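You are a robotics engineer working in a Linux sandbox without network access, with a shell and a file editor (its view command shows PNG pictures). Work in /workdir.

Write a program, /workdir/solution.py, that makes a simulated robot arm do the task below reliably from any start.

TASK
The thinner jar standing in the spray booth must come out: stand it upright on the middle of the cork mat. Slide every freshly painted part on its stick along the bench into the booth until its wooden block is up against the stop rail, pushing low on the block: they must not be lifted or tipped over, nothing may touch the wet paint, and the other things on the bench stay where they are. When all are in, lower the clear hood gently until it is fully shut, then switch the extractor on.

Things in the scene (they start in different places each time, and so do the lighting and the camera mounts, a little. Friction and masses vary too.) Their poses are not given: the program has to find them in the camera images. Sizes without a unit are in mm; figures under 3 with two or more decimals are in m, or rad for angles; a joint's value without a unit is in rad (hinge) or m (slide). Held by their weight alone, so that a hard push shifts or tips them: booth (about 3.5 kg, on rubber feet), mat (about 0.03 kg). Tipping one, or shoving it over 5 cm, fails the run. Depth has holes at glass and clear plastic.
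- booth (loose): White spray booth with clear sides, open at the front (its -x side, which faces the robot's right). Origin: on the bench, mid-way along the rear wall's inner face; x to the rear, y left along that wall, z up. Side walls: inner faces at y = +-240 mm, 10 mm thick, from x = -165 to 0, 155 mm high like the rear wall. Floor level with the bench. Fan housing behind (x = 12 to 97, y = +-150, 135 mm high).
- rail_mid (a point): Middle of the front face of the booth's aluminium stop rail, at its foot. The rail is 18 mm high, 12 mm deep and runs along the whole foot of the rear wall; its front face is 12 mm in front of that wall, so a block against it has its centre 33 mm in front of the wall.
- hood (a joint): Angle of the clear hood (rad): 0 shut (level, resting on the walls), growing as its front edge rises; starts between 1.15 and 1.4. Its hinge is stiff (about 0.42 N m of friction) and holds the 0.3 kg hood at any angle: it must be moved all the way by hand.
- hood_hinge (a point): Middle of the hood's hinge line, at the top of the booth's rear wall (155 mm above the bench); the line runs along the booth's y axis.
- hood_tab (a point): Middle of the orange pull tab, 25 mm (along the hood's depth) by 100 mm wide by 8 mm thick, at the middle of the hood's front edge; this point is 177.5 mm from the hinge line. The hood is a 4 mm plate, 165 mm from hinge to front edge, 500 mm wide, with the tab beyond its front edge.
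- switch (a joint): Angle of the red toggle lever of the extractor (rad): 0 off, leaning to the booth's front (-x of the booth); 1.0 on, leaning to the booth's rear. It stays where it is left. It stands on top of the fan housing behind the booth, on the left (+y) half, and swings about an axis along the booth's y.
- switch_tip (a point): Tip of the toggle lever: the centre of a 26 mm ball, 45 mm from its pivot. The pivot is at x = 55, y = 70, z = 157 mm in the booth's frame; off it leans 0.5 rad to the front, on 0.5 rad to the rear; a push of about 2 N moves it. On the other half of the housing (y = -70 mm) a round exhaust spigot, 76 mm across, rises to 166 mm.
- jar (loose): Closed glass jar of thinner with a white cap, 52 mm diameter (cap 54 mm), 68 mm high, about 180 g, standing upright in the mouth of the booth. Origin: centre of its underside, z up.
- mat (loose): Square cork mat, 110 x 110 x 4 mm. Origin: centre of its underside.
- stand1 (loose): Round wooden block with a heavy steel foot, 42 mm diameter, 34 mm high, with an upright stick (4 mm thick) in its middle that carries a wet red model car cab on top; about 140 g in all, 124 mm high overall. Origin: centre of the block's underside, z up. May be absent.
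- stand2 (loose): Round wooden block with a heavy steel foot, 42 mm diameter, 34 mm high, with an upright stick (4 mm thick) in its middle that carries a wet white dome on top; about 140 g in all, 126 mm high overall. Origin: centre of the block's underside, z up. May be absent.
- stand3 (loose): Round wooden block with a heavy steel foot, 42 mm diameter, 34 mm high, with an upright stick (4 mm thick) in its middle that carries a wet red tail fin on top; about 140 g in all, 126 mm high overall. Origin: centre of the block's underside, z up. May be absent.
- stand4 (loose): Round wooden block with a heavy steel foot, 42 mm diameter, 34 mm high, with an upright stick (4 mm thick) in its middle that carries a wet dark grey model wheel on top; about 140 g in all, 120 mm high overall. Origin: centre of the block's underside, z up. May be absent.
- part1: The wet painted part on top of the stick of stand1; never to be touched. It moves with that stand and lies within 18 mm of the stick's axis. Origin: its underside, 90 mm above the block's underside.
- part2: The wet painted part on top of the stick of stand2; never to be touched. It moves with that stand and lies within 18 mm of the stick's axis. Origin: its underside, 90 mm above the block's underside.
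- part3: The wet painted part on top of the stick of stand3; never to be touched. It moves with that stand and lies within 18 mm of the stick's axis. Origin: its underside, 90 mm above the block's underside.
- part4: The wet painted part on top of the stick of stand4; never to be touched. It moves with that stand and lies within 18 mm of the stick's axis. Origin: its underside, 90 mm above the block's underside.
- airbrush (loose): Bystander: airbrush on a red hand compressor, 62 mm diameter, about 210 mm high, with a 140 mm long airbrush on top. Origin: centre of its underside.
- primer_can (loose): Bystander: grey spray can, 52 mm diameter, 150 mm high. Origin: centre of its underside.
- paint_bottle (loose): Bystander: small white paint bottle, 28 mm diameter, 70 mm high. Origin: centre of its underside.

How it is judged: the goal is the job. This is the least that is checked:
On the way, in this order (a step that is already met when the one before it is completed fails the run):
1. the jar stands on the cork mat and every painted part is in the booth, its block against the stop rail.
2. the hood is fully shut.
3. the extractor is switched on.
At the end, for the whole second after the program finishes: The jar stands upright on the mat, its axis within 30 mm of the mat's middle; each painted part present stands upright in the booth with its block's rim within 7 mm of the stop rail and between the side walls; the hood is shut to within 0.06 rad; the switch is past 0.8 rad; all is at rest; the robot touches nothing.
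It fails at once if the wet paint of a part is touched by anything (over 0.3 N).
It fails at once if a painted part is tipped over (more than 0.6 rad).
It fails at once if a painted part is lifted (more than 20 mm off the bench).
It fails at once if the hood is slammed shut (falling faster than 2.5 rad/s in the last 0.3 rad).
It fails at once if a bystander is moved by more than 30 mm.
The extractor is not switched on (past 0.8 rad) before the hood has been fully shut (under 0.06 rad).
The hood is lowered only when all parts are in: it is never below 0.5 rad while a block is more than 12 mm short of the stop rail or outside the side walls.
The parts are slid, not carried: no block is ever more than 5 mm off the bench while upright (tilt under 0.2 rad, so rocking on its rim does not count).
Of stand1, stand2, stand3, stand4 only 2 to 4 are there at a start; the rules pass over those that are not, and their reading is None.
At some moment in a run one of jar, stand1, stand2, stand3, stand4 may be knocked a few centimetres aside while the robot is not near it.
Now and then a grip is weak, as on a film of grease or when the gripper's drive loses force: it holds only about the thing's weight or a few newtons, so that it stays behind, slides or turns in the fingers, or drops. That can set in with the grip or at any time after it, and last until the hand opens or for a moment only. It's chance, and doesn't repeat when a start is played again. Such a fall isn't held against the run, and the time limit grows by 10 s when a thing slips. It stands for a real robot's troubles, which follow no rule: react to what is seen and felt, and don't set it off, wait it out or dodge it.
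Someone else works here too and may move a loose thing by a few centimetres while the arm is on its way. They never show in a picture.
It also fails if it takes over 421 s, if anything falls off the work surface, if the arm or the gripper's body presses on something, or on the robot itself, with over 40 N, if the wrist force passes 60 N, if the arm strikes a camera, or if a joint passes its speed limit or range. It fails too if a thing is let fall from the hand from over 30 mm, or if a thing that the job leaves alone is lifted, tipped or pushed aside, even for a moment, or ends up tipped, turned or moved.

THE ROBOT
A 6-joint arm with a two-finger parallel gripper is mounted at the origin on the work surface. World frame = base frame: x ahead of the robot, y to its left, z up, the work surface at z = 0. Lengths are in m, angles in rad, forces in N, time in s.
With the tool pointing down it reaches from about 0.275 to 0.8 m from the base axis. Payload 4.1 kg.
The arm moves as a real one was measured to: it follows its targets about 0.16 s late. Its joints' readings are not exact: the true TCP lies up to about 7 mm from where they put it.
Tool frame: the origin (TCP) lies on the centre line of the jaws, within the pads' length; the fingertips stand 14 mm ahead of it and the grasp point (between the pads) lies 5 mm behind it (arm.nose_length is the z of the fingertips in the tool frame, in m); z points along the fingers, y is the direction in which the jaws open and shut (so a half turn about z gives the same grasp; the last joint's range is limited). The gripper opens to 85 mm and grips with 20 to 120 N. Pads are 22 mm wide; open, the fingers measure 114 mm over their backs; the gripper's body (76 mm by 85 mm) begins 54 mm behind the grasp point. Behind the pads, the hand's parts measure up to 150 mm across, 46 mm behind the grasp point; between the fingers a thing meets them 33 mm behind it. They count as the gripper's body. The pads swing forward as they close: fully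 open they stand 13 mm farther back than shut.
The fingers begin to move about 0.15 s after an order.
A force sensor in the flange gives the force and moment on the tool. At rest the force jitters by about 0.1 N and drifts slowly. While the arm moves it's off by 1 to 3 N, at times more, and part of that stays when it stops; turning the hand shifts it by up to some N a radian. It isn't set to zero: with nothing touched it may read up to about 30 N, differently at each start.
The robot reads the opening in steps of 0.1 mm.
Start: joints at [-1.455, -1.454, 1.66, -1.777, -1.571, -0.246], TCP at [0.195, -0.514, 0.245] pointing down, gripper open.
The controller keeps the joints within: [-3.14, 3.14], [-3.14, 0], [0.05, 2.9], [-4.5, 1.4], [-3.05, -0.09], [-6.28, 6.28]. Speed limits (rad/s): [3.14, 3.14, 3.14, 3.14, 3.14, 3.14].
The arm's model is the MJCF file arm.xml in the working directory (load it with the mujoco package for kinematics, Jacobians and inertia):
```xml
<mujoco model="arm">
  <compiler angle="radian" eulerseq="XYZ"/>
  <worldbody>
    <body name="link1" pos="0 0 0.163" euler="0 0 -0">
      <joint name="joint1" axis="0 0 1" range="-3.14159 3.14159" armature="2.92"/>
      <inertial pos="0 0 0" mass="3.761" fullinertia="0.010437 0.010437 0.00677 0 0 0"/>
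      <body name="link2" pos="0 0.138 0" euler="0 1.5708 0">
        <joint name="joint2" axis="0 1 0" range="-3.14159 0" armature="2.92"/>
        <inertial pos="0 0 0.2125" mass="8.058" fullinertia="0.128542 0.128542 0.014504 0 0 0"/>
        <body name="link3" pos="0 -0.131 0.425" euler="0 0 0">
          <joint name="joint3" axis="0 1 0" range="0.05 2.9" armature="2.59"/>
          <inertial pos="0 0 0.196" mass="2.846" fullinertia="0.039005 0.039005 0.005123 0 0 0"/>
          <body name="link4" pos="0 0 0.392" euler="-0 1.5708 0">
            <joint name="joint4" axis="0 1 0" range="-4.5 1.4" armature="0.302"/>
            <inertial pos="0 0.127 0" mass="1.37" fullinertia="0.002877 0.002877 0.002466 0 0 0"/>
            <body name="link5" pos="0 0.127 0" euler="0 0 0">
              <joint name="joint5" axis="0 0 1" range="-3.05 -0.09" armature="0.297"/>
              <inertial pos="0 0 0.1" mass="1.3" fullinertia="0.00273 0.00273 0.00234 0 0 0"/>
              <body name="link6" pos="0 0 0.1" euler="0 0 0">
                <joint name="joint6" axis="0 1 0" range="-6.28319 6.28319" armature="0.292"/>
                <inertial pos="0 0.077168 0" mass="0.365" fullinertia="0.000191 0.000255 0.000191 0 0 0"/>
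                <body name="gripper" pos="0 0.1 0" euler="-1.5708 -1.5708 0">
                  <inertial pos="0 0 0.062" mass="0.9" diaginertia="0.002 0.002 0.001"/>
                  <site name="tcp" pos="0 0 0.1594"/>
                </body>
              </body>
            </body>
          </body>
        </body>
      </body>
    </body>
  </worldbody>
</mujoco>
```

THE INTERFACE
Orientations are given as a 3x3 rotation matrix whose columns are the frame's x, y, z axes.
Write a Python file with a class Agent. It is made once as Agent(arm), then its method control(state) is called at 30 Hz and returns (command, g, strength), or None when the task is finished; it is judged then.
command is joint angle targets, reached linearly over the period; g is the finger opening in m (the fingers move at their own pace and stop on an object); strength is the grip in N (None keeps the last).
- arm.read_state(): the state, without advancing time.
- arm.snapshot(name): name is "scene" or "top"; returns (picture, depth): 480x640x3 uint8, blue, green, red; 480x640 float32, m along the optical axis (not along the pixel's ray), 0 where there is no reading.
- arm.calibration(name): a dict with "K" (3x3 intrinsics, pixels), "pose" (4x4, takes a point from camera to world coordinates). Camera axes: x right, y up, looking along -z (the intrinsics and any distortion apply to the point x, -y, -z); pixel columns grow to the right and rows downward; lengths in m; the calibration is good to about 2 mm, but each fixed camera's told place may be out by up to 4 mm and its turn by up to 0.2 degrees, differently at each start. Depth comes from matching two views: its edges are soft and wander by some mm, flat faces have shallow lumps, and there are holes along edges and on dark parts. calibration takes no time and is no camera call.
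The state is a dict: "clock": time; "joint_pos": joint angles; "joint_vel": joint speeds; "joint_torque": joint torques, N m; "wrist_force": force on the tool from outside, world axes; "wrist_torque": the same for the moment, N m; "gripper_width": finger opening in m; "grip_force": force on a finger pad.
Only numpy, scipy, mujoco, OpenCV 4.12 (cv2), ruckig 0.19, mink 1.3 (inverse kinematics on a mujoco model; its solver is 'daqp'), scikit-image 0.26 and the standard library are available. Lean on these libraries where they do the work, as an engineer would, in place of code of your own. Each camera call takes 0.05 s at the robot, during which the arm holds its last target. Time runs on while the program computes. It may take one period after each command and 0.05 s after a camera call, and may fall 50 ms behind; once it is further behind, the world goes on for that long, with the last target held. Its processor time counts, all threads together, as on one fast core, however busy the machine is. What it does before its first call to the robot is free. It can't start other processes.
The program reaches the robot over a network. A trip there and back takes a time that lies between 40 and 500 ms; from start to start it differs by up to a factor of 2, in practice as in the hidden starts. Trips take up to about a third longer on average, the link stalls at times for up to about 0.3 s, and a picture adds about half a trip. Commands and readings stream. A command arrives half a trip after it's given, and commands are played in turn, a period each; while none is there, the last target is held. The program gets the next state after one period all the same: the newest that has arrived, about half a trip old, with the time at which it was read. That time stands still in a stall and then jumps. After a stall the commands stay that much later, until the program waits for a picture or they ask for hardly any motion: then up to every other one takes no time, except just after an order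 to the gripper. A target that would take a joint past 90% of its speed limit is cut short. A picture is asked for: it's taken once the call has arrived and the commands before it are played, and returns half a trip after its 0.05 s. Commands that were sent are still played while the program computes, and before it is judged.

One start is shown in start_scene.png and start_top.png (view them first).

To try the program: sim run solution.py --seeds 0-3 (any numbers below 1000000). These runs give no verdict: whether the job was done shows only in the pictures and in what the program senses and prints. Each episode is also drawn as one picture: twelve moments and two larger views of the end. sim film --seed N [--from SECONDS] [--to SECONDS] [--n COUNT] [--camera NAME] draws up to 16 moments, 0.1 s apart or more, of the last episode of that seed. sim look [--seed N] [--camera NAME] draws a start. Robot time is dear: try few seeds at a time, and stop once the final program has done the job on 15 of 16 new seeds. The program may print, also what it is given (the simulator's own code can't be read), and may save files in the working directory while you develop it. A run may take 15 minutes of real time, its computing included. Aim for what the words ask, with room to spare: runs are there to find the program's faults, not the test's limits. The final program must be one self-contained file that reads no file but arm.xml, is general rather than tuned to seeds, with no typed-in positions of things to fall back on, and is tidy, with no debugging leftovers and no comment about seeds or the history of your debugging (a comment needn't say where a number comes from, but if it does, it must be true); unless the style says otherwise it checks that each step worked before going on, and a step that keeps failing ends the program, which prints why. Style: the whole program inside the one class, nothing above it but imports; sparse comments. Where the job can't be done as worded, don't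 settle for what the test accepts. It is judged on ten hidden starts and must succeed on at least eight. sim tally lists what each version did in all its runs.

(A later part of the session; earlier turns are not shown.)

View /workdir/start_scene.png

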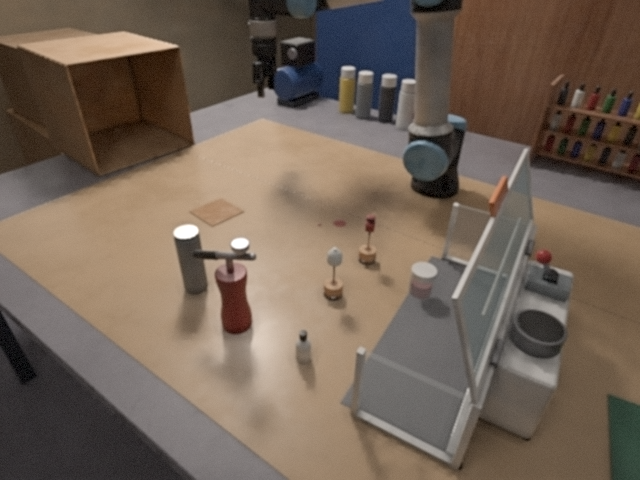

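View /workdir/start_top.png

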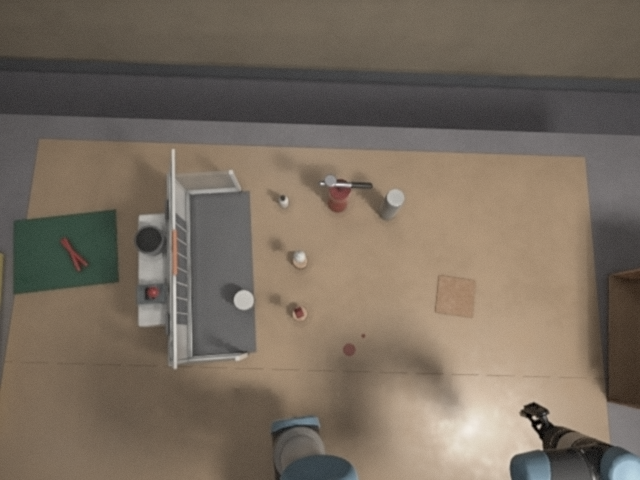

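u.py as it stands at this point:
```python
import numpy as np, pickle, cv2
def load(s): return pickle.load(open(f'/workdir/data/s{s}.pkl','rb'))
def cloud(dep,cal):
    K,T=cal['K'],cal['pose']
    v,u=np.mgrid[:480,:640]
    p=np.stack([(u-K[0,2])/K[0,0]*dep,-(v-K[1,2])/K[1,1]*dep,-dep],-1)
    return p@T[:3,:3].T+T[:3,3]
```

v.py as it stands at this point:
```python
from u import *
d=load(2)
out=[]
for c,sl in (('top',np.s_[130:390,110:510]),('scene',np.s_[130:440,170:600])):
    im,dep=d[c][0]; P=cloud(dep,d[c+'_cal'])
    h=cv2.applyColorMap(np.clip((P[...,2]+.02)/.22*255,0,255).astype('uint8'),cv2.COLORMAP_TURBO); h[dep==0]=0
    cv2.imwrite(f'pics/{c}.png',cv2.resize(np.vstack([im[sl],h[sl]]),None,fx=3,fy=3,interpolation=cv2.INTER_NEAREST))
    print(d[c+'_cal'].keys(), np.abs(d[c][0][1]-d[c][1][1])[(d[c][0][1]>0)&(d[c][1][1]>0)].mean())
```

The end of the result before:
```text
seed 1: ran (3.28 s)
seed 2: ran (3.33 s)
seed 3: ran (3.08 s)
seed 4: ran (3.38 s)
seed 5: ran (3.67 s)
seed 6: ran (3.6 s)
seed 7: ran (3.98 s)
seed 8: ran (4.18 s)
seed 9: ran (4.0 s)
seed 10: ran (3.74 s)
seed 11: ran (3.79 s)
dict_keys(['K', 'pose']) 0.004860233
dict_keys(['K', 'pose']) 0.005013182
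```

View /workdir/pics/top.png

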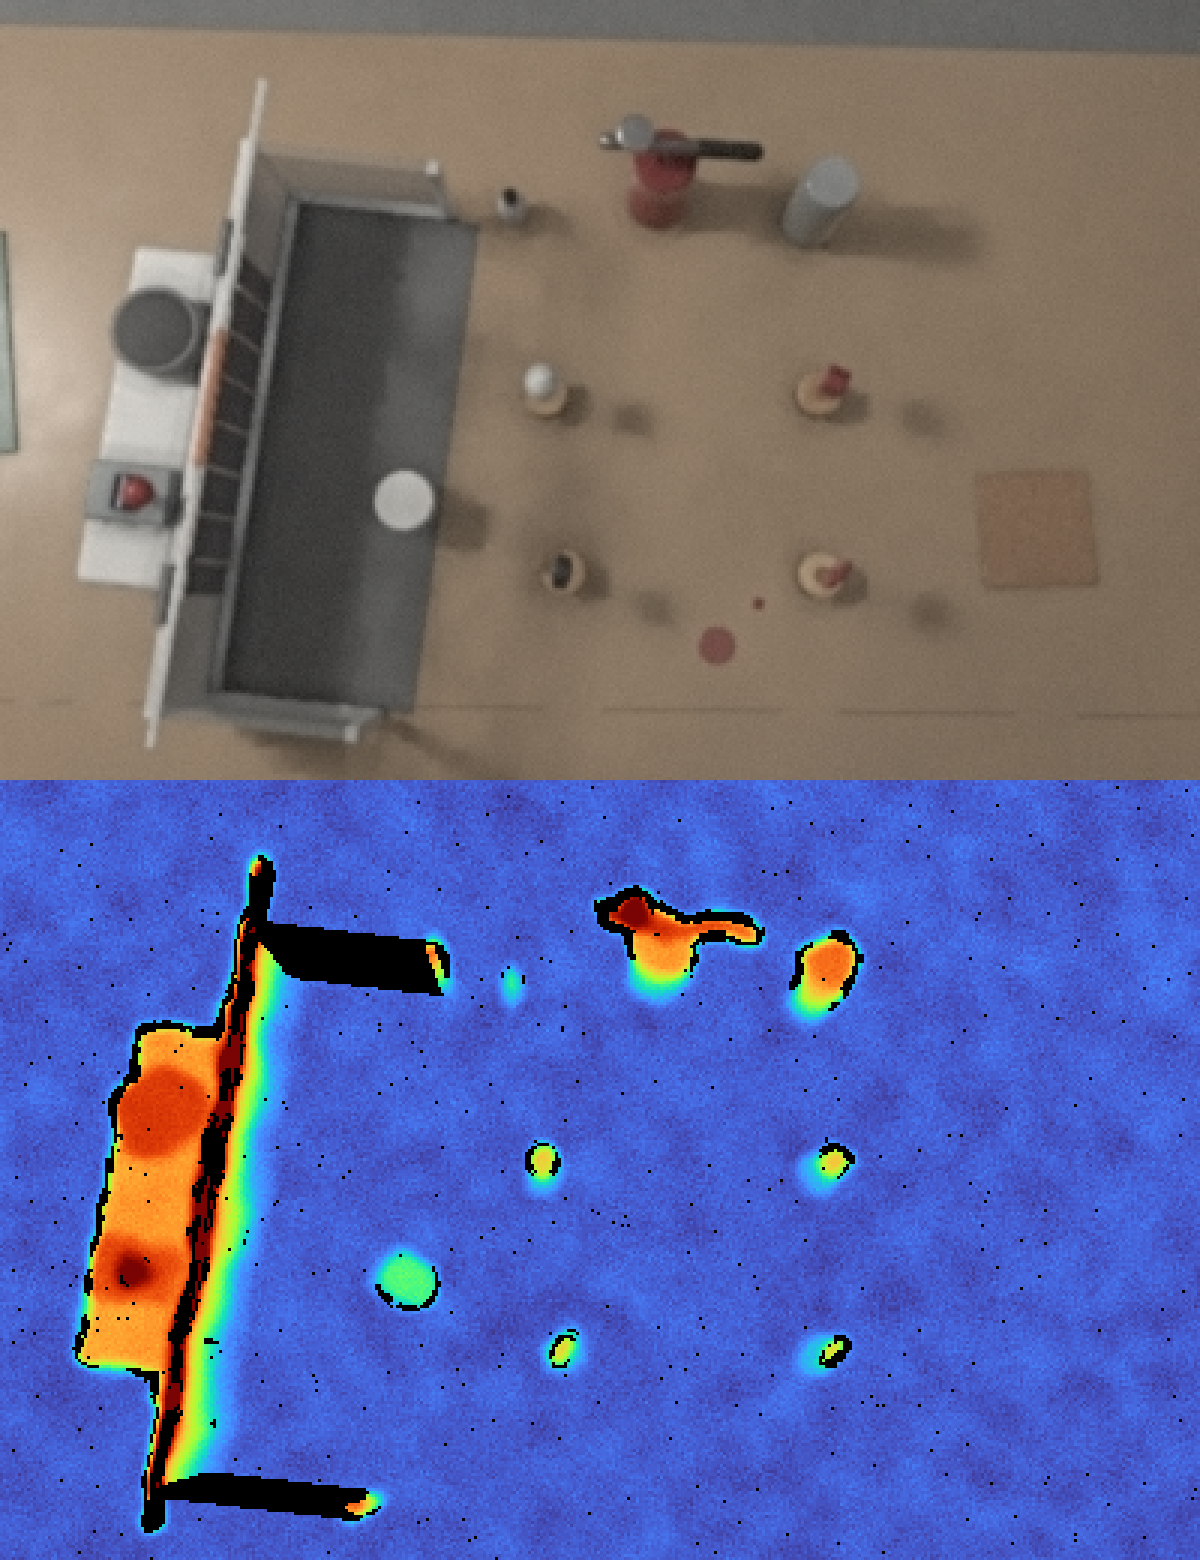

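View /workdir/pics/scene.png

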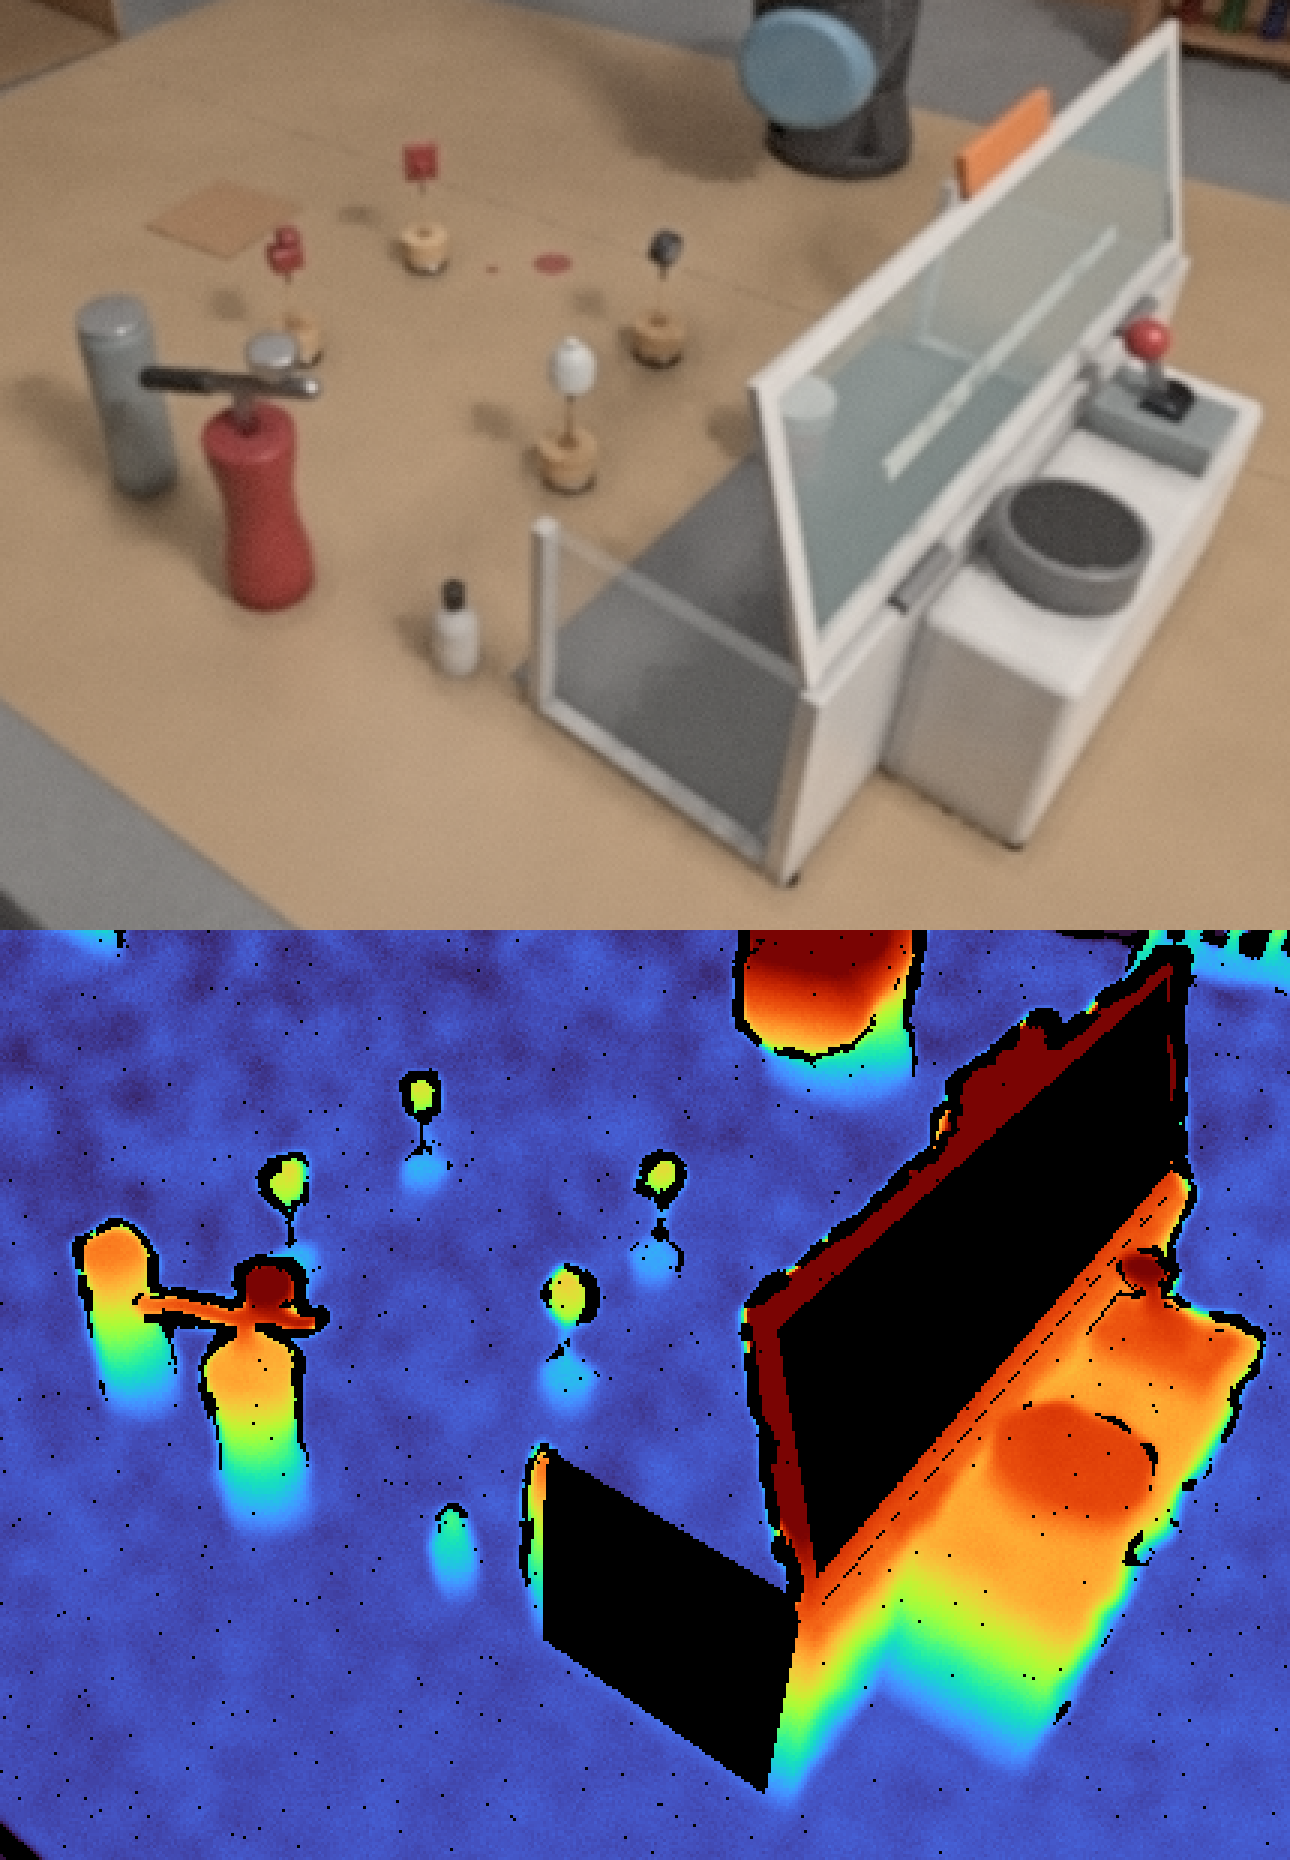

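```bash
cd /workdir; cat >> u.py <<'E'
def proj(P,cal):
    K,T=cal['K'],cal['pose']
    p=(np.asarray(P)-T[:3,3])@T[:3,:3]
    return np.stack([K[0,2]+K[0,0]*p[...,0]/-p[...,2],K[1,2]+K[1,1]*p[...,1]/p[...,2]],-1)
E
cat > v.py <<'E'
from u import *
out=[]
for s in range(12):
    d=load(s); im=np.mean([a[0] for a in d['top']],0).astype('uint8')
    X,Y=np.meshgrid(np.arange(.9,.2,-.00175),np.arange(.55,-.6,-.00175),indexing='ij')
    uv=proj(np.stack([X,Y,0*X],-1),d['top_cal']).astype('f4')
    o=cv2.remap(im,uv[...,0],uv[...,1],cv2.INTER_CUBIC)
    for x in np.arange(.3,.9,.1):
        for y in np.arange(-.5,.55,.1): cv2.circle(o,(int((.55-y)/.00175),int((.9-x)/.00175)),1,(0,0,0) if abs(y)>.01 else (255,0,0),-1)
    cv2.putText(o,str(s),(5,20),0,.7,(0,255,255),2)
    out.append(o)
cv2.imwrite('pics/top.png',np.vstack([np.hstack(out[i:i+3]) for i in range(0,12,3)]))
E
python v.py
```

View /workdir/pics/top.png

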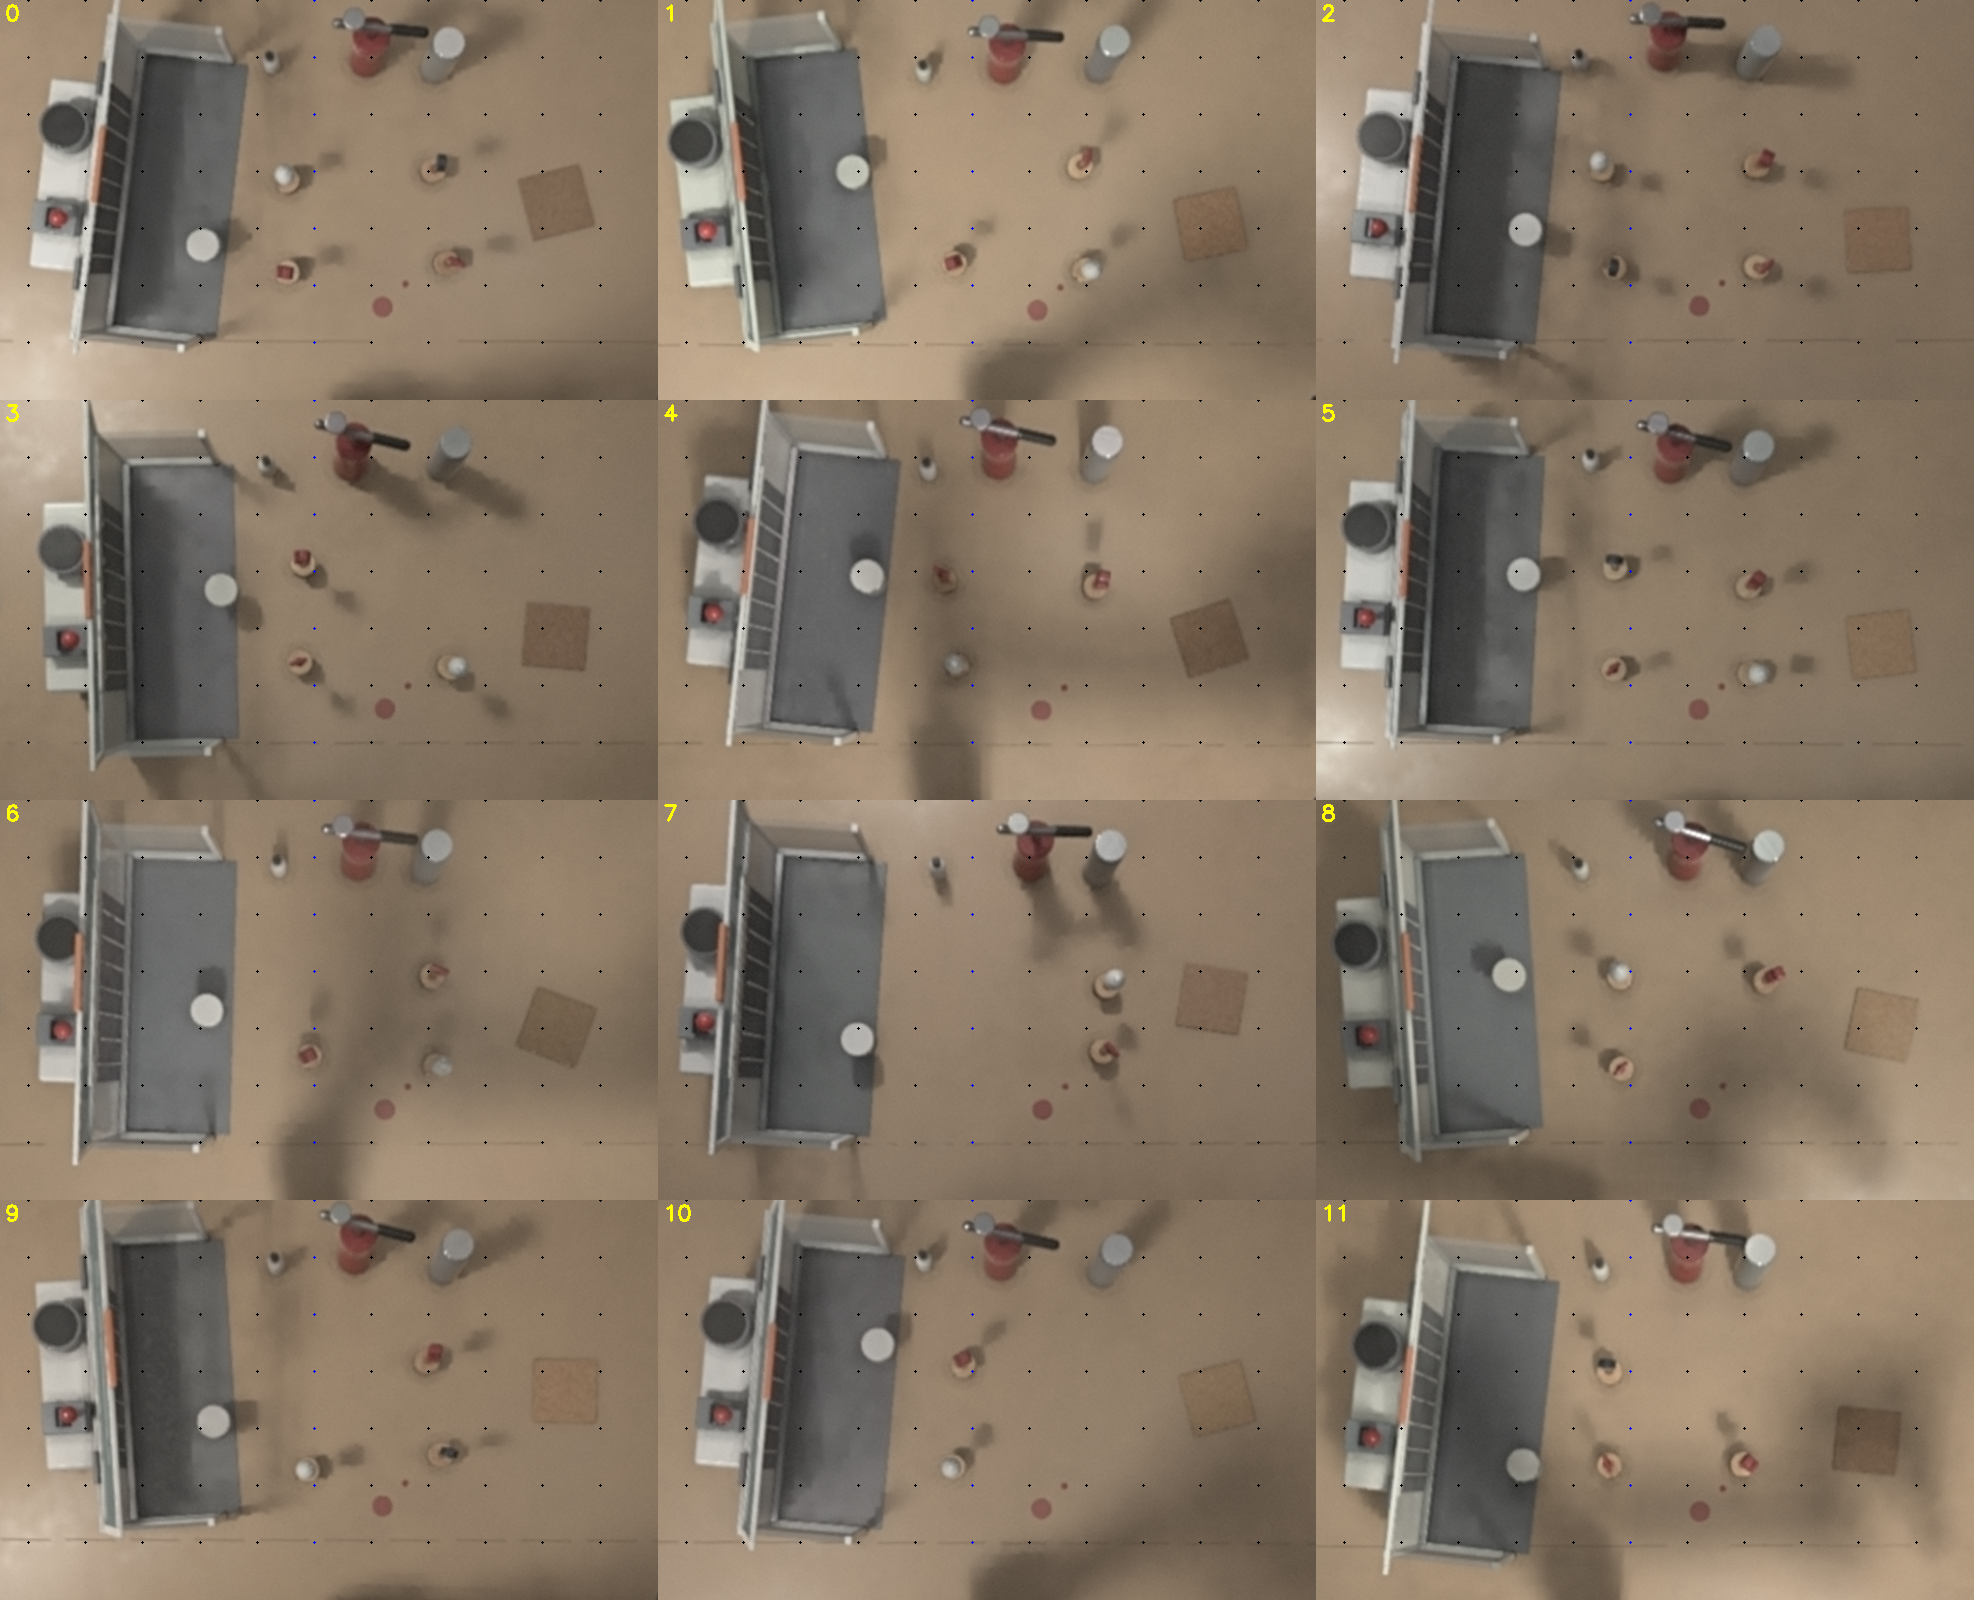

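```bash
cd /workdir; cat > v.py <<'E'
from u import *
from scipy import ndimage as ni
np.set_printoptions(precision=1,suppress=True,linewidth=200)
out=[]
for s in range(12):
    d=load(s)
    for c in ('top','scene'):
        for k in range(2):
            dep=d[c][k][1]; P=cloud(dep,d[c+'_cal'])
            m=(dep>0)&(abs(P[...,2])<.015)&(P[...,0]>.1)&(P[...,0]<.85)&(abs(P[...,1])<.65)
            Q=P[m]; A=np.c_[Q[:,:2]-[.5,0],np.ones(len(Q))]
            co=np.linalg.lstsq(A,Q[:,2],rcond=None)[0]
            print(s,c,co*1000,round((A@co-Q[:,2]).std()*1000,1),end=' | ')
    print()
    im=np.mean([a[0] for a in d['top']],0).astype('f4')
    X,Y=np.meshgrid(np.arange(.7,.3,-.002),np.arange(-.1,-.6,-.002),indexing='ij')
    uv=proj(np.stack([X,Y,0*X],-1),d['top_cal']).astype('f4')
    o=np.log(cv2.remap(im,uv[...,0],uv[...,1],cv2.INTER_LINEAR)+1)
    f=lambda a,k:np.clip((a-np.median(a))*k+128,0,255).astype('uint8')
    out.append(np.hstack([f(o[...,2]-o[...,1],1500),f(o[...,1]-o[...,0],1500)]))
cv2.imwrite('pics/top.png',np.vstack([np.hstack(out[i:i+3]) for i in range(0,12,3)]))
out=[]
for s in (0,5):
  d=load(s)
  for c,sl in (('top',np.s_[230:350,270:430]),('scene',np.s_[170:290,240:400])):
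    row=[np.mean([a[0][sl] for a in d[c]],0).astype('uint8')]
    for k in range(3):
        dep=d[c][k][1]; P=cloud(dep,d[c+'_cal'])
        h=cv2.applyColorMap(np.clip((P[...,2]+.02)/.16*255,0,255).astype('uint8'),cv2.COLORMAP_TURBO); h[dep==0]=0
        row.append(h[sl])
    out.append(np.hstack(row))
cv2.imwrite('pics/scene.png',cv2.resize(np.vstack(out),None,fx=3,fy=3,interpolation=0))
E
python v.py
```

View /workdir/pics/top.png

View /workdir/pics/scene.png

```text
0 top [1.4 2.  3.1] 3.4 | 0 top [1.7 1.9 3. ] 3.4 | 0 scene [-2.7  2.5  0.3] 2.9 | 0 scene [-2.7  2.9  0.1] 2.9 | 
1 top [ 1.1  3.8 -8.8] 3.7 | 1 top [ 1.7  3.7 -8.8] 3.8 | 1 scene [ 0.9  2.6 -1.6] 2.9 | 1 scene [ 0.8  2.8 -1.7] 2.9 | 
2 top [3.3 0.3 3.1] 3.4 | 2 top [3.3 0.5 3.1] 3.5 | 2 scene [ 1.2  3.8 -1.4] 3.0 | 2 scene [ 1.2  3.4 -1.4] 3.0 | 
3 top [ 1.3 -1.   4.1] 3.4 | 3 top [ 0.9 -1.2  4. ] 3.5 | 3 scene [ 1.3 -1.1  0.5] 2.8 | 3 scene [ 1.3 -0.7  0.4] 2.8 | 
4 top [ 0.1  0.7 -2.5] 3.8 | 4 top [ 0.3  0.4 -2.4] 3.8 | 4 scene [-1.2  1.9  6. ] 2.5 | 4 scene [-0.6  2.   5.9] 2.5 | 
5 top [0.5 0.7 1.4] 3.5 | 5 top [0.5 0.7 1.4] 3.5 | 5 scene [-1.2 -0.5  1.3] 2.9 | 5 scene [-0.8 -0.7  1.3] 2.9 | 
6 top [ 1.9 -2.5 -4.3] 3.7 | 6 top [ 1.7 -2.6 -4.2] 3.8 | 6 scene [2.3 0.8 2.5] 2.6 | 6 scene [1.6 0.6 2.6] 2.6 | 
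7 top [ 3.9 -0.2  1.1] 3.5 | 7 top [ 3.5 -0.1  1.1] 3.4 | 7 scene [-2.1  0.8 -1.7] 3.0 | 7 scene [-1.   0.8 -1.8] 3.0 | 
8 top [0.9 0.9 5.5] 3.4 | 8 top [0.8 1.3 5.3] 3.4 | 8 scene [ 3.2 -2.2 -2.7] 3.3 | 8 scene [ 3.4 -2.  -2.7] 3.3 | 
9 top [ 1.8  0.4 -2.9] 3.7 | 9 top [ 2.   0.3 -3.1] 3.8 | 9 scene [ 2.7  2.8 -2.9] 3.0 | 9 scene [ 3.2  2.9 -3.1] 3.0 | 
10 top [-0.2  3.3  4.8] 3.5 | 10 top [0.3 3.  4.8] 3.4 | 10 scene [3.3 1.2 2.9] 2.5 | 10 scene [2.6 0.9 3. ] 2.6 | 
11 top [-1.4 -0.1  5. ] 3.5 | 11 top [-2.   0.1  4.9] 3.5 | 11 scene [-1.5  0.5  0.2] 2.8 | 11 scene [-1.3  0.1  0.2] 2.8 |
```

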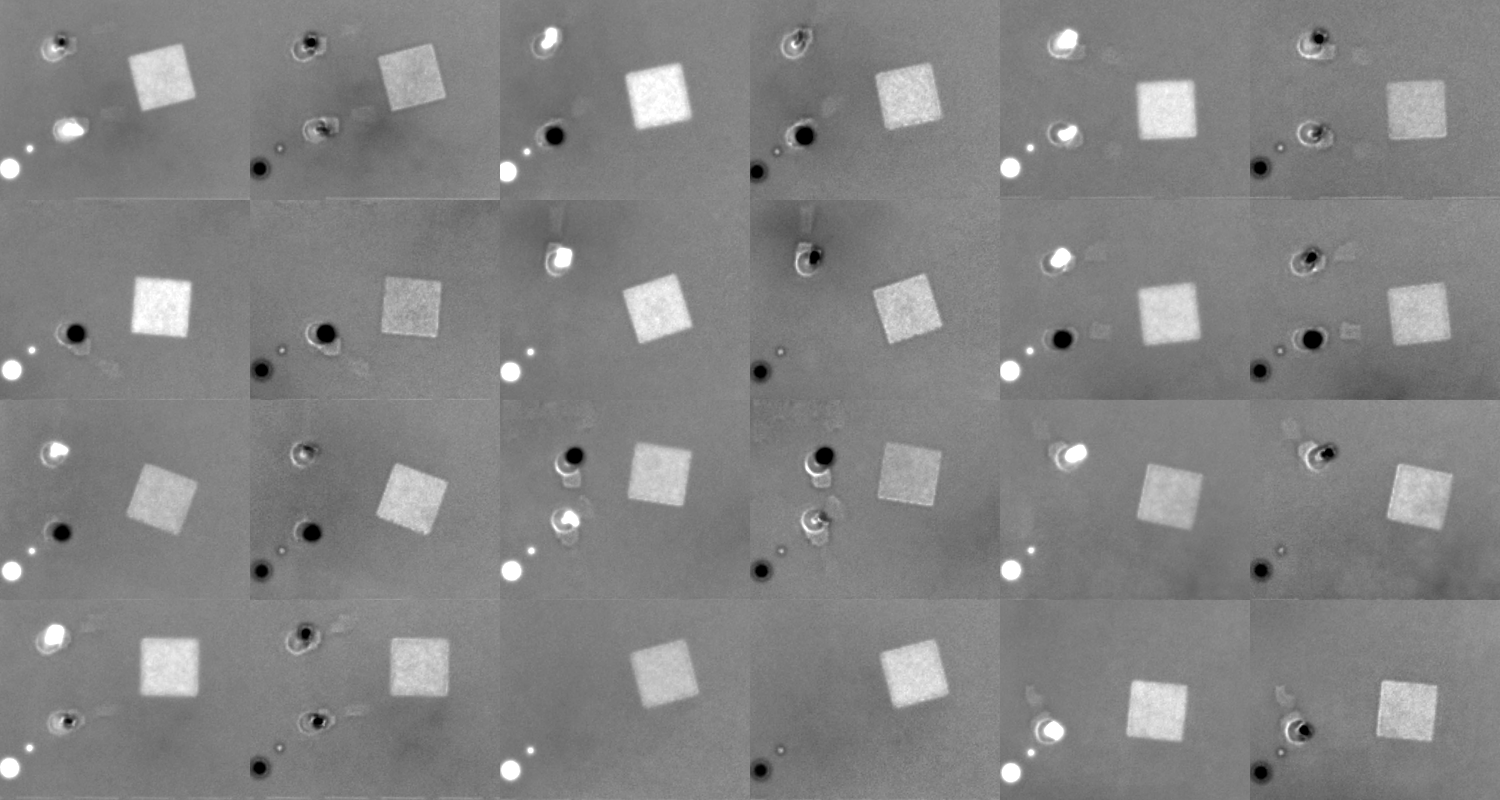

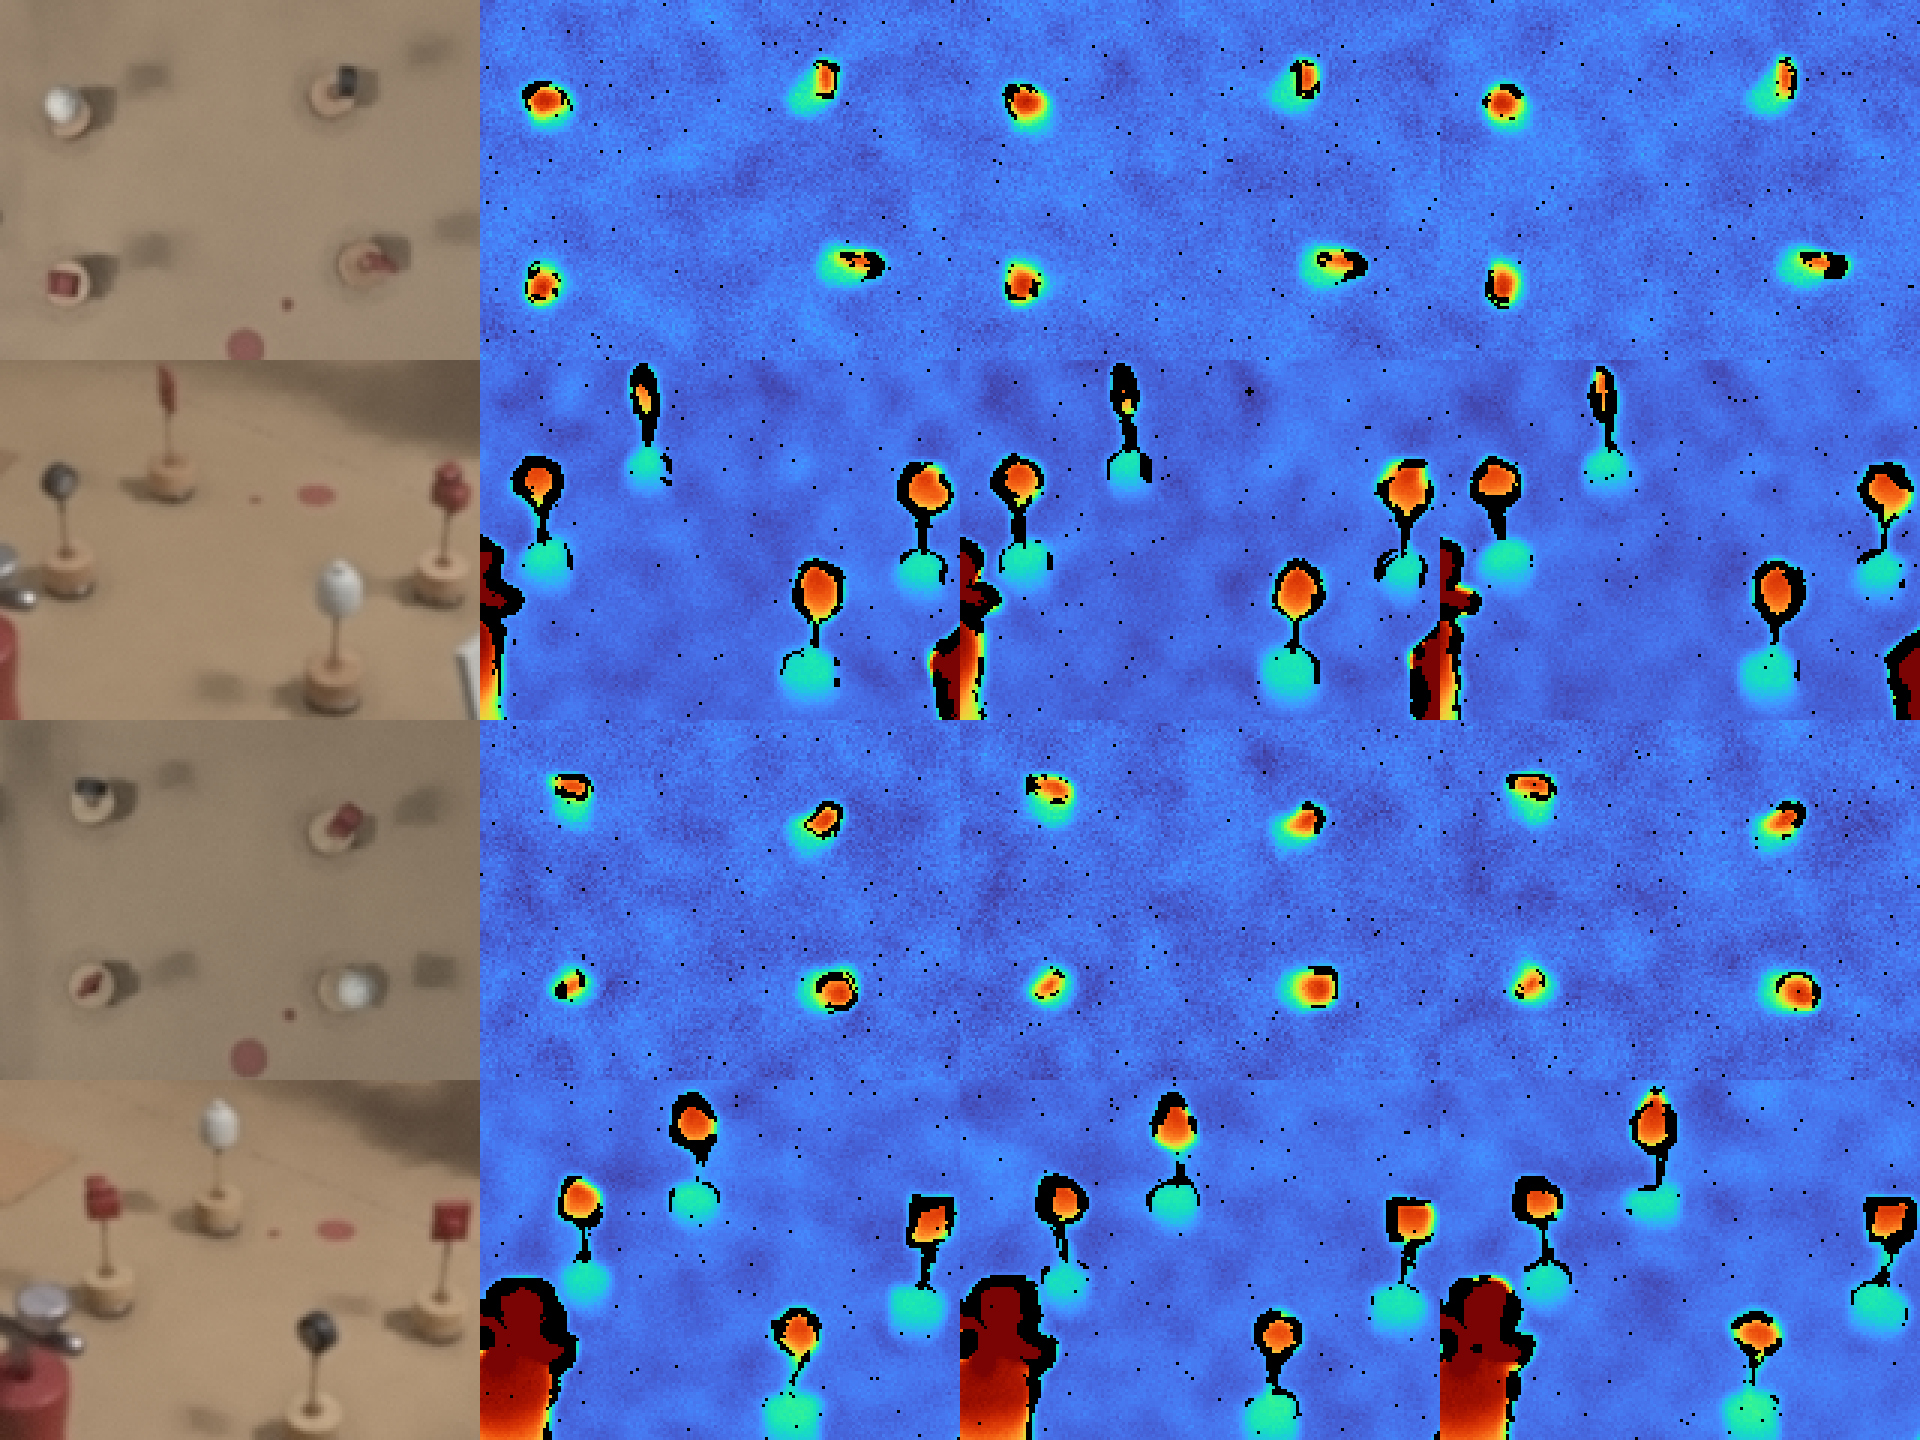

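```bash
cd /workdir; cat > v.py <<'E'
from u import *
from scipy import ndimage as ni
from scipy.spatial.transform import Rotation as Ro
np.set_printoptions(precision=1,suppress=True,linewidth=200)
def level(d,c):
    cal=d[c+'_cal']; Q=[]
    for im,dep in d[c]:
        P=cloud(dep,cal); m=(dep>0)&(abs(P[...,2])<.018)&(P[...,0]>.1)&(P[...,0]<.85)&(abs(P[...,1])<.65); Q.append(P[m])
    Q=np.vstack(Q)
    for i in range(3):
        A=np.c_[Q[:,:2],np.ones(len(Q))]; co=np.linalg.lstsq(A,Q[:,2],rcond=None)[0]; Q=Q[abs(A@co-Q[:,2])<.008]
    T=cal['pose'].copy(); R=Ro.from_rotvec([-co[1],co[0],0]).as_matrix(); T[:3,:3]=R@T[:3,:3]; T[2,3]-=co@[T[0,3],T[1,3],1]
    return dict(K=cal['K'],pose=T)
def ray(uv,z,cal):
    K,T=cal['K'],cal['pose']; r=T[:3,:3]@[(uv[0]-K[0,2])/K[0,0],-(uv[1]-K[1,2])/K[1,1],-1]; return (T[:3,3]+r*(z-T[2,3])/r[2])[:2]
def colour(im,cal,p):
    uv=proj([*p,.107],cal); u0,v0=uv.round().astype(int); r=14
    w=np.log(im[v0-r:v0+r+1,u0-r:u0+r+1]+1); f=abs(w[...,2]-w[...,1]-np.median(w[...,2]-w[...,1]))
    l,n=ni.label(f>.08); k=l[r-2:r+3,r-2:r+3].max(); v,u=ni.center_of_mass(l==k); return [u+u0-r,v+v0-r]
if __name__=='__main__':
  for s in range(12):
    d=load(s); cal=level(d,'top'); cs=level(d,'scene')
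    Ps=[cloud(a[1],cal) for a in d['top']]; ok=[a[1]>0 for a in d['top']]
    n=np.sum(ok,0); Z=np.sum([P[...,2]*o for P,o in zip(Ps,ok)],0)/np.maximum(n,1)
    F=cloud(np.max([a[1] for a in d['top']],0),cal)
    m=(Z>.018)|(n==0)
    l,N=ni.label(ni.binary_opening(m))
    im=np.mean([a[0] for a in d['top']],0); ims=np.mean([a[0] for a in d['scene']],0)
    for k in range(1,N+1):
        mk=l==k
        if not 15<mk.sum()<3000: continue
        Q=np.vstack([P[mk&o] for P,o in zip(Ps,ok)])
        if len(Q)<20: continue
        c=Q.mean(0)
        if not(.2<c[0]<.85 and abs(c[1])<.5): continue
        h=np.percentile(Q[:,2],[50,90,98])
        t=''
        if .085<h[2]<.14 and c[0]<.7:
            a,b=colour(im,cal,c[:2]),colour(ims,cs,c[:2]); pc=ray(a,.107,cal)
            t=f'mean-col {(c[:2]-pc)*1e3} hi-col {(Q[Q[:,2]>.07,:2].mean(0)-pc)*1e3} scene-top lev {(ray(b,.107,cs)-pc)*1e3} raw {(ray(b,.107,d["scene_cal"])-ray(a,.107,d["top_cal"]))*1e3}'
        print(s,mk.sum(),c[:2]*1e3,h*1e3,t)
E
python v.py; cp v.py lv.py
```

```text
0 1809 [ 782.5 -143. ] [126.5 166.5 203.1] 
0 102 [782.5  75.1] [35.7 53.6 58.2] 
0 227 [ 599.9 -204.6] [ 32.8  98.7 107.9] mean-col [2.2 2.8] hi-col [3.6 0.5] scene-top lev [-7.4 -0.1] raw [-10.4   0.7]
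0 221 [579.7  41.8] [ 57.6 113.8 120.1] mean-col [ 1.4 -3.5] hi-col [ 1.9 -2.5] scene-top lev [-7.5 -2.4] raw [-11.3  -3.2]
0 389 [468.1 181.3] [61.3 67.3 69.8] 
0 258 [ 436.6 -228.5] [ 35.   89.8 105.5] mean-col [-1.1 -1.8] hi-col [ 1.6 -5. ] scene-top lev [-12.  -11.6] raw [-14.9 -11.4]
0 195 [423.8  45. ] [ 53.8 111.1 118.9] mean-col [1.6 0.9] hi-col [0.8 0.4] scene-top lev [-7.9 -3.4] raw [-11.9  -4.6]
1 1115 [787.2 -61.9] [127.9 188.9 210.5] 
1 610 [ 782. -224.] [116.3 149.3 152.4] 
1 83 [769.6  77.4] [37.3 53.2 58.9] 
1 238 [ 607.3 -191. ] [ 34.2  83.3 101.8] mean-col [ 0.1 -1.8] hi-col [ 3.  -1.4] scene-top lev [ 2.4 -2.5] raw [ 6.5 -4.8]
1 382 [592.1 198.8] [63.  68.7 70.7] 
1 202 [436.5  23.5] [ 50.5 111.8 118.4] mean-col [-1.1 -2.2] hi-col [-0.3 -3.1] scene-top lev [ 5.2 -1.3] raw [ 7.9 -3. ]
1 285 [ 428.4 -199. ] [ 56.6 115.4 119.7] mean-col [ 1.9 -0.3] hi-col [2.7 0.6] scene-top lev [5.1 2.5] raw [8.6 0.3]
2 1117 [799.2 -61.7] [132.3 185.3 205.7] 
2 591 [ 774.7 -206.7] [114.2 146.7 149.6] 
2 90 [780.7  86.2] [35.  52.3 58.6] 
2 223 [ 602.4 -217.1] [ 43.5 108.9 117.8] mean-col [ 2.1 -2.5] hi-col [ 1.6 -1.5] scene-top lev [2.6 3.3] raw [1.3 8. ]
2 181 [593.6  51.8] [ 65.3 112.1 119.1] mean-col [-4.5  0.5] hi-col [-2.4 -0.7] scene-top lev [0.3 3.2] raw [-2.1  5.5]
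2 371 [491.3 174.5] [61.1 68.2 70.9] 
2 160 [426.9  25.8] [ 44.3 103.4 111.8] mean-col [-1.8 -2. ] hi-col [-1.2  0. ] scene-top lev [-0.3  3.7] raw [-1.5  6.3]
2 186 [ 430.1 -212.8] [ 35.   94.8 108.7] mean-col [1.3 1.6] hi-col [ 2.8 -0.8] scene-top lev [-2.2  0.2] raw [-2.1  5. ]
3 1162 [784. -64.] [130.4 182.8 206.7] 
3 598 [ 773.5 -216. ] [114.  148.5 151.6] 
3 94 [773.4  81. ] [34.5 52.9 57.6] 
3 197 [607.1  22.7] [ 50.7 109.8 117.9] mean-col [0.4 2.3] hi-col [-0.1  1.6] scene-top lev [4.6 3.4] raw [3. 4.]
3 347 [557.6 158.1] [62.1 68.8 71.2] 
3 132 [438.9  28.3] [34.3 81.9 99.2] mean-col [-1.2  1.8] hi-col [-0.6  3.9] scene-top lev [-0.9  1.2] raw [-1.7  2. ]
3 261 [ 432.4 -227.3] [ 65.8 117.2 122. ] mean-col [0.5 1.6] hi-col [-0.   1.7] scene-top lev [4.6 4.6] raw [3.5 6. ]
4 1183 [792.7 -52.6] [128.1 184.6 205.6] 
4 602 [ 775.3 -212.9] [121.8 151.3 154.8] 
4 88 [769.5  80.2] [36.  52.8 56.6] 
4 379 [585.8 176. ] [63.2 70.2 73.7] 
4 208 [582.4  47.4] [ 33.9  81.9 101.4] mean-col [2.1 0.8] hi-col [ 6.1 -0.6] scene-top lev [7.5 3.3] raw [ 1.  -0.2]
4 228 [ 574.5 -209.5] [ 41.2 110.  117.8] mean-col [3.1 0.1] hi-col [ 2.6 -1.5] scene-top lev [10.1  3.6] raw [ 4.  -2.8]
4 200 [435.5  22.8] [ 70.7 116.2 120.5] mean-col [-1.5 -4.6] hi-col [-1.2 -3.4] scene-top lev [3.9 0.8] raw [-4.7 -3. ]
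5 1764 [ 778.5 -121.3] [126.5 165.7 205.3] 
5 115 [783.9  68.3] [35.3 51.3 55.9] 
5 231 [601.2  26. ] [ 38.4 102.1 110.1] mean-col [-2.  -0.7] hi-col [ 2.7 -2.5] scene-top lev [-2.7 -0.9] raw [-5.  -2.7]
5 397 [587.4 178.9] [61.5 66.8 69.2] 
5 209 [ 570.3 -201.9] [ 39.7 105.9 115. ] mean-col [0.2 0.5] hi-col [1.1 0.7] scene-top lev [6.7 0.9] raw [ 4.2 -1.2]
5 167 [428.3  27.6] [ 40.1  93.9 106. ] mean-col [-0.1  0.1] hi-col [ 0.5 -0.3] scene-top lev [-0.1 -2.2] raw [-2.9 -4.1]
5 258 [ 420.6 -205.1] [ 54.1 109.5 116.7] mean-col [-0.5  0.8] hi-col [-1.  -1.4] scene-top lev [ 3.6 -0.1] raw [ 0.6 -2.5]
6 1732 [ 783.3 -114. ] [130.9 169.  204.3] 
6 86 [780.9  62.7] [33.8 53.4 58.9] 
6 241 [ 586.5 -198.6] [ 31.7  72.  104.2] mean-col [ 0.1 -1.5] hi-col [ 5.5 -2.9] scene-top lev [ 6.7 -1.6] raw [ 3.9 -1.2]
6 413 [530.3 182.6] [63.  69.  71.5] 
6 196 [451.4  12.2] [ 51.2 114.6 121.2] mean-col [ 0.4 -0.1] hi-col [1.8 1.1] scene-top lev [10.8  1. ] raw [7.  3.1]
6 224 [ 434.4 -200.9] [ 51.8 115.4 120.9] mean-col [0.4 2.7] hi-col [1.9 2.2] scene-top lev [ 3.9 -1.9] raw [ 0.3 -1.3]
7 1802 [ 775.8 -146.3] [123.5 167.  204. ] 
7 103 [767.1  56.3] [37.3 55.6 60.9] 
7 247 [ 565.6 -228.9] [ 54.5 113.5 118.6] mean-col [-3.6 -0.2] hi-col [-3.3 -0.8] scene-top lev [ 1. -1.] raw [-1.5  2.6]
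7 395 [473.6 192.3] [63.3 69.9 72.5] 
7 208 [ 457.7 -219.7] [ 33.   81.4 108.6] mean-col [3.3 1.1] hi-col [ 6.3 -2. ] scene-top lev [ 1. -2.] raw [-1.2  1.2]
8 1702 [ 778.7 -142. ] [126.7 167.5 202.6] 
8 68 [774.7  84.1] [34.6 55.7 60.9] 
8 403 [585.6 200.3] [61.9 67.8 70.4] 
8 226 [586.3  15. ] [ 77.8 117.4 121.6] mean-col [ 0.6 -1.9] hi-col [ 0.9 -2.2] scene-top lev [-7.1 -0.1] raw [-3.7 -0.4]
8 242 [ 581.1 -233.1] [ 40.2 108.9 117.4] mean-col [ 2.2 -3. ] hi-col [ 2.6 -2.1] scene-top lev [5.  2.6] raw [7.7 4.1]
8 166 [429.8  12.2] [ 35.9  86.4 100.6] mean-col [-0.7 -2.5] hi-col [ 0.9 -2.6] scene-top lev [-3.1  1.8] raw [2.5 1.9]
9 1168 [800.7 -73.2] [129.1 185.7 208.9] 
9 591 [ 772.5 -221. ] [118.2 151.  154. ] 
9 75 [780.2  65.3] [35.9 50.8 56.6] 
9 251 [ 611.9 -193.2] [ 40.  110.4 119.4] mean-col [ 0.4 -0.2] hi-col [1.6 0.7] scene-top lev [-4.8  0.1] raw [-0.9  5.1]
9 416 [508.2 169.7] [63.3 70.7 73. ] 
9 213 [ 453.8 -218. ] [ 35.9 100.4 109.8] mean-col [0.9 1.2] hi-col [1.2 0.5] scene-top lev [ 8.8 14.5] raw [13.8 19.9]
9 216 [428.4  11.6] [ 70.4 117.2 122.4] mean-col [ 3.1 -2.8] hi-col [ 1.4 -2.1] scene-top lev [-10.9  -2.4] raw [-6.4  1.6]
10 1065 [787.4 -55.2] [126.5 179.7 204.2] 
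10 581 [ 768.4 -227.5] [116.2 147.1 149.9] 
10 86 [782.6  76.9] [38.5 54.3 59. ] 
10 386 [636.8 153.3] [62.3 69.2 71.7] 
10 180 [604.7  10.2] [ 49.3 107.9 115.8] mean-col [-2.4  0.2] hi-col [-2.5  0.8] scene-top lev [ 4.8 10.7] raw [2.3 4.7]
10 198 [432.5  27.9] [ 77.  112.7 117. ] mean-col [-0.1 -2.4] hi-col [ 0.2 -2.2] scene-top lev [0.2 8. ] raw [-1.9  2.4]
11 1704 [ 776.3 -138.1] [127.7 166.1 202.8] 
11 82 [771.1  50.7] [34.1 51.4 57.8] 
11 169 [597.2  41.4] [ 39.5  99.7 107.6] mean-col [-2.5  5.2] hi-col [-1.7  4.4] scene-top lev [13.5 10.9] raw [13.9 11.2]
11 388 [440.9 178.8] [59.2 65.2 67.4] 
11 202 [ 438.5 -189.4] [ 48.3 112.7 120.1] mean-col [-0.9  1.1] hi-col [-0.4  0.9] scene-top lev [9.3 2.5] raw [10.1  3.5]
11 140 [439.1  37. ] [ 34.7  89.2 103. ] mean-col [1.1 2.3] hi-col [1.1 4.1] scene-top lev [4.  0.6] raw [4.6 0.6]
```

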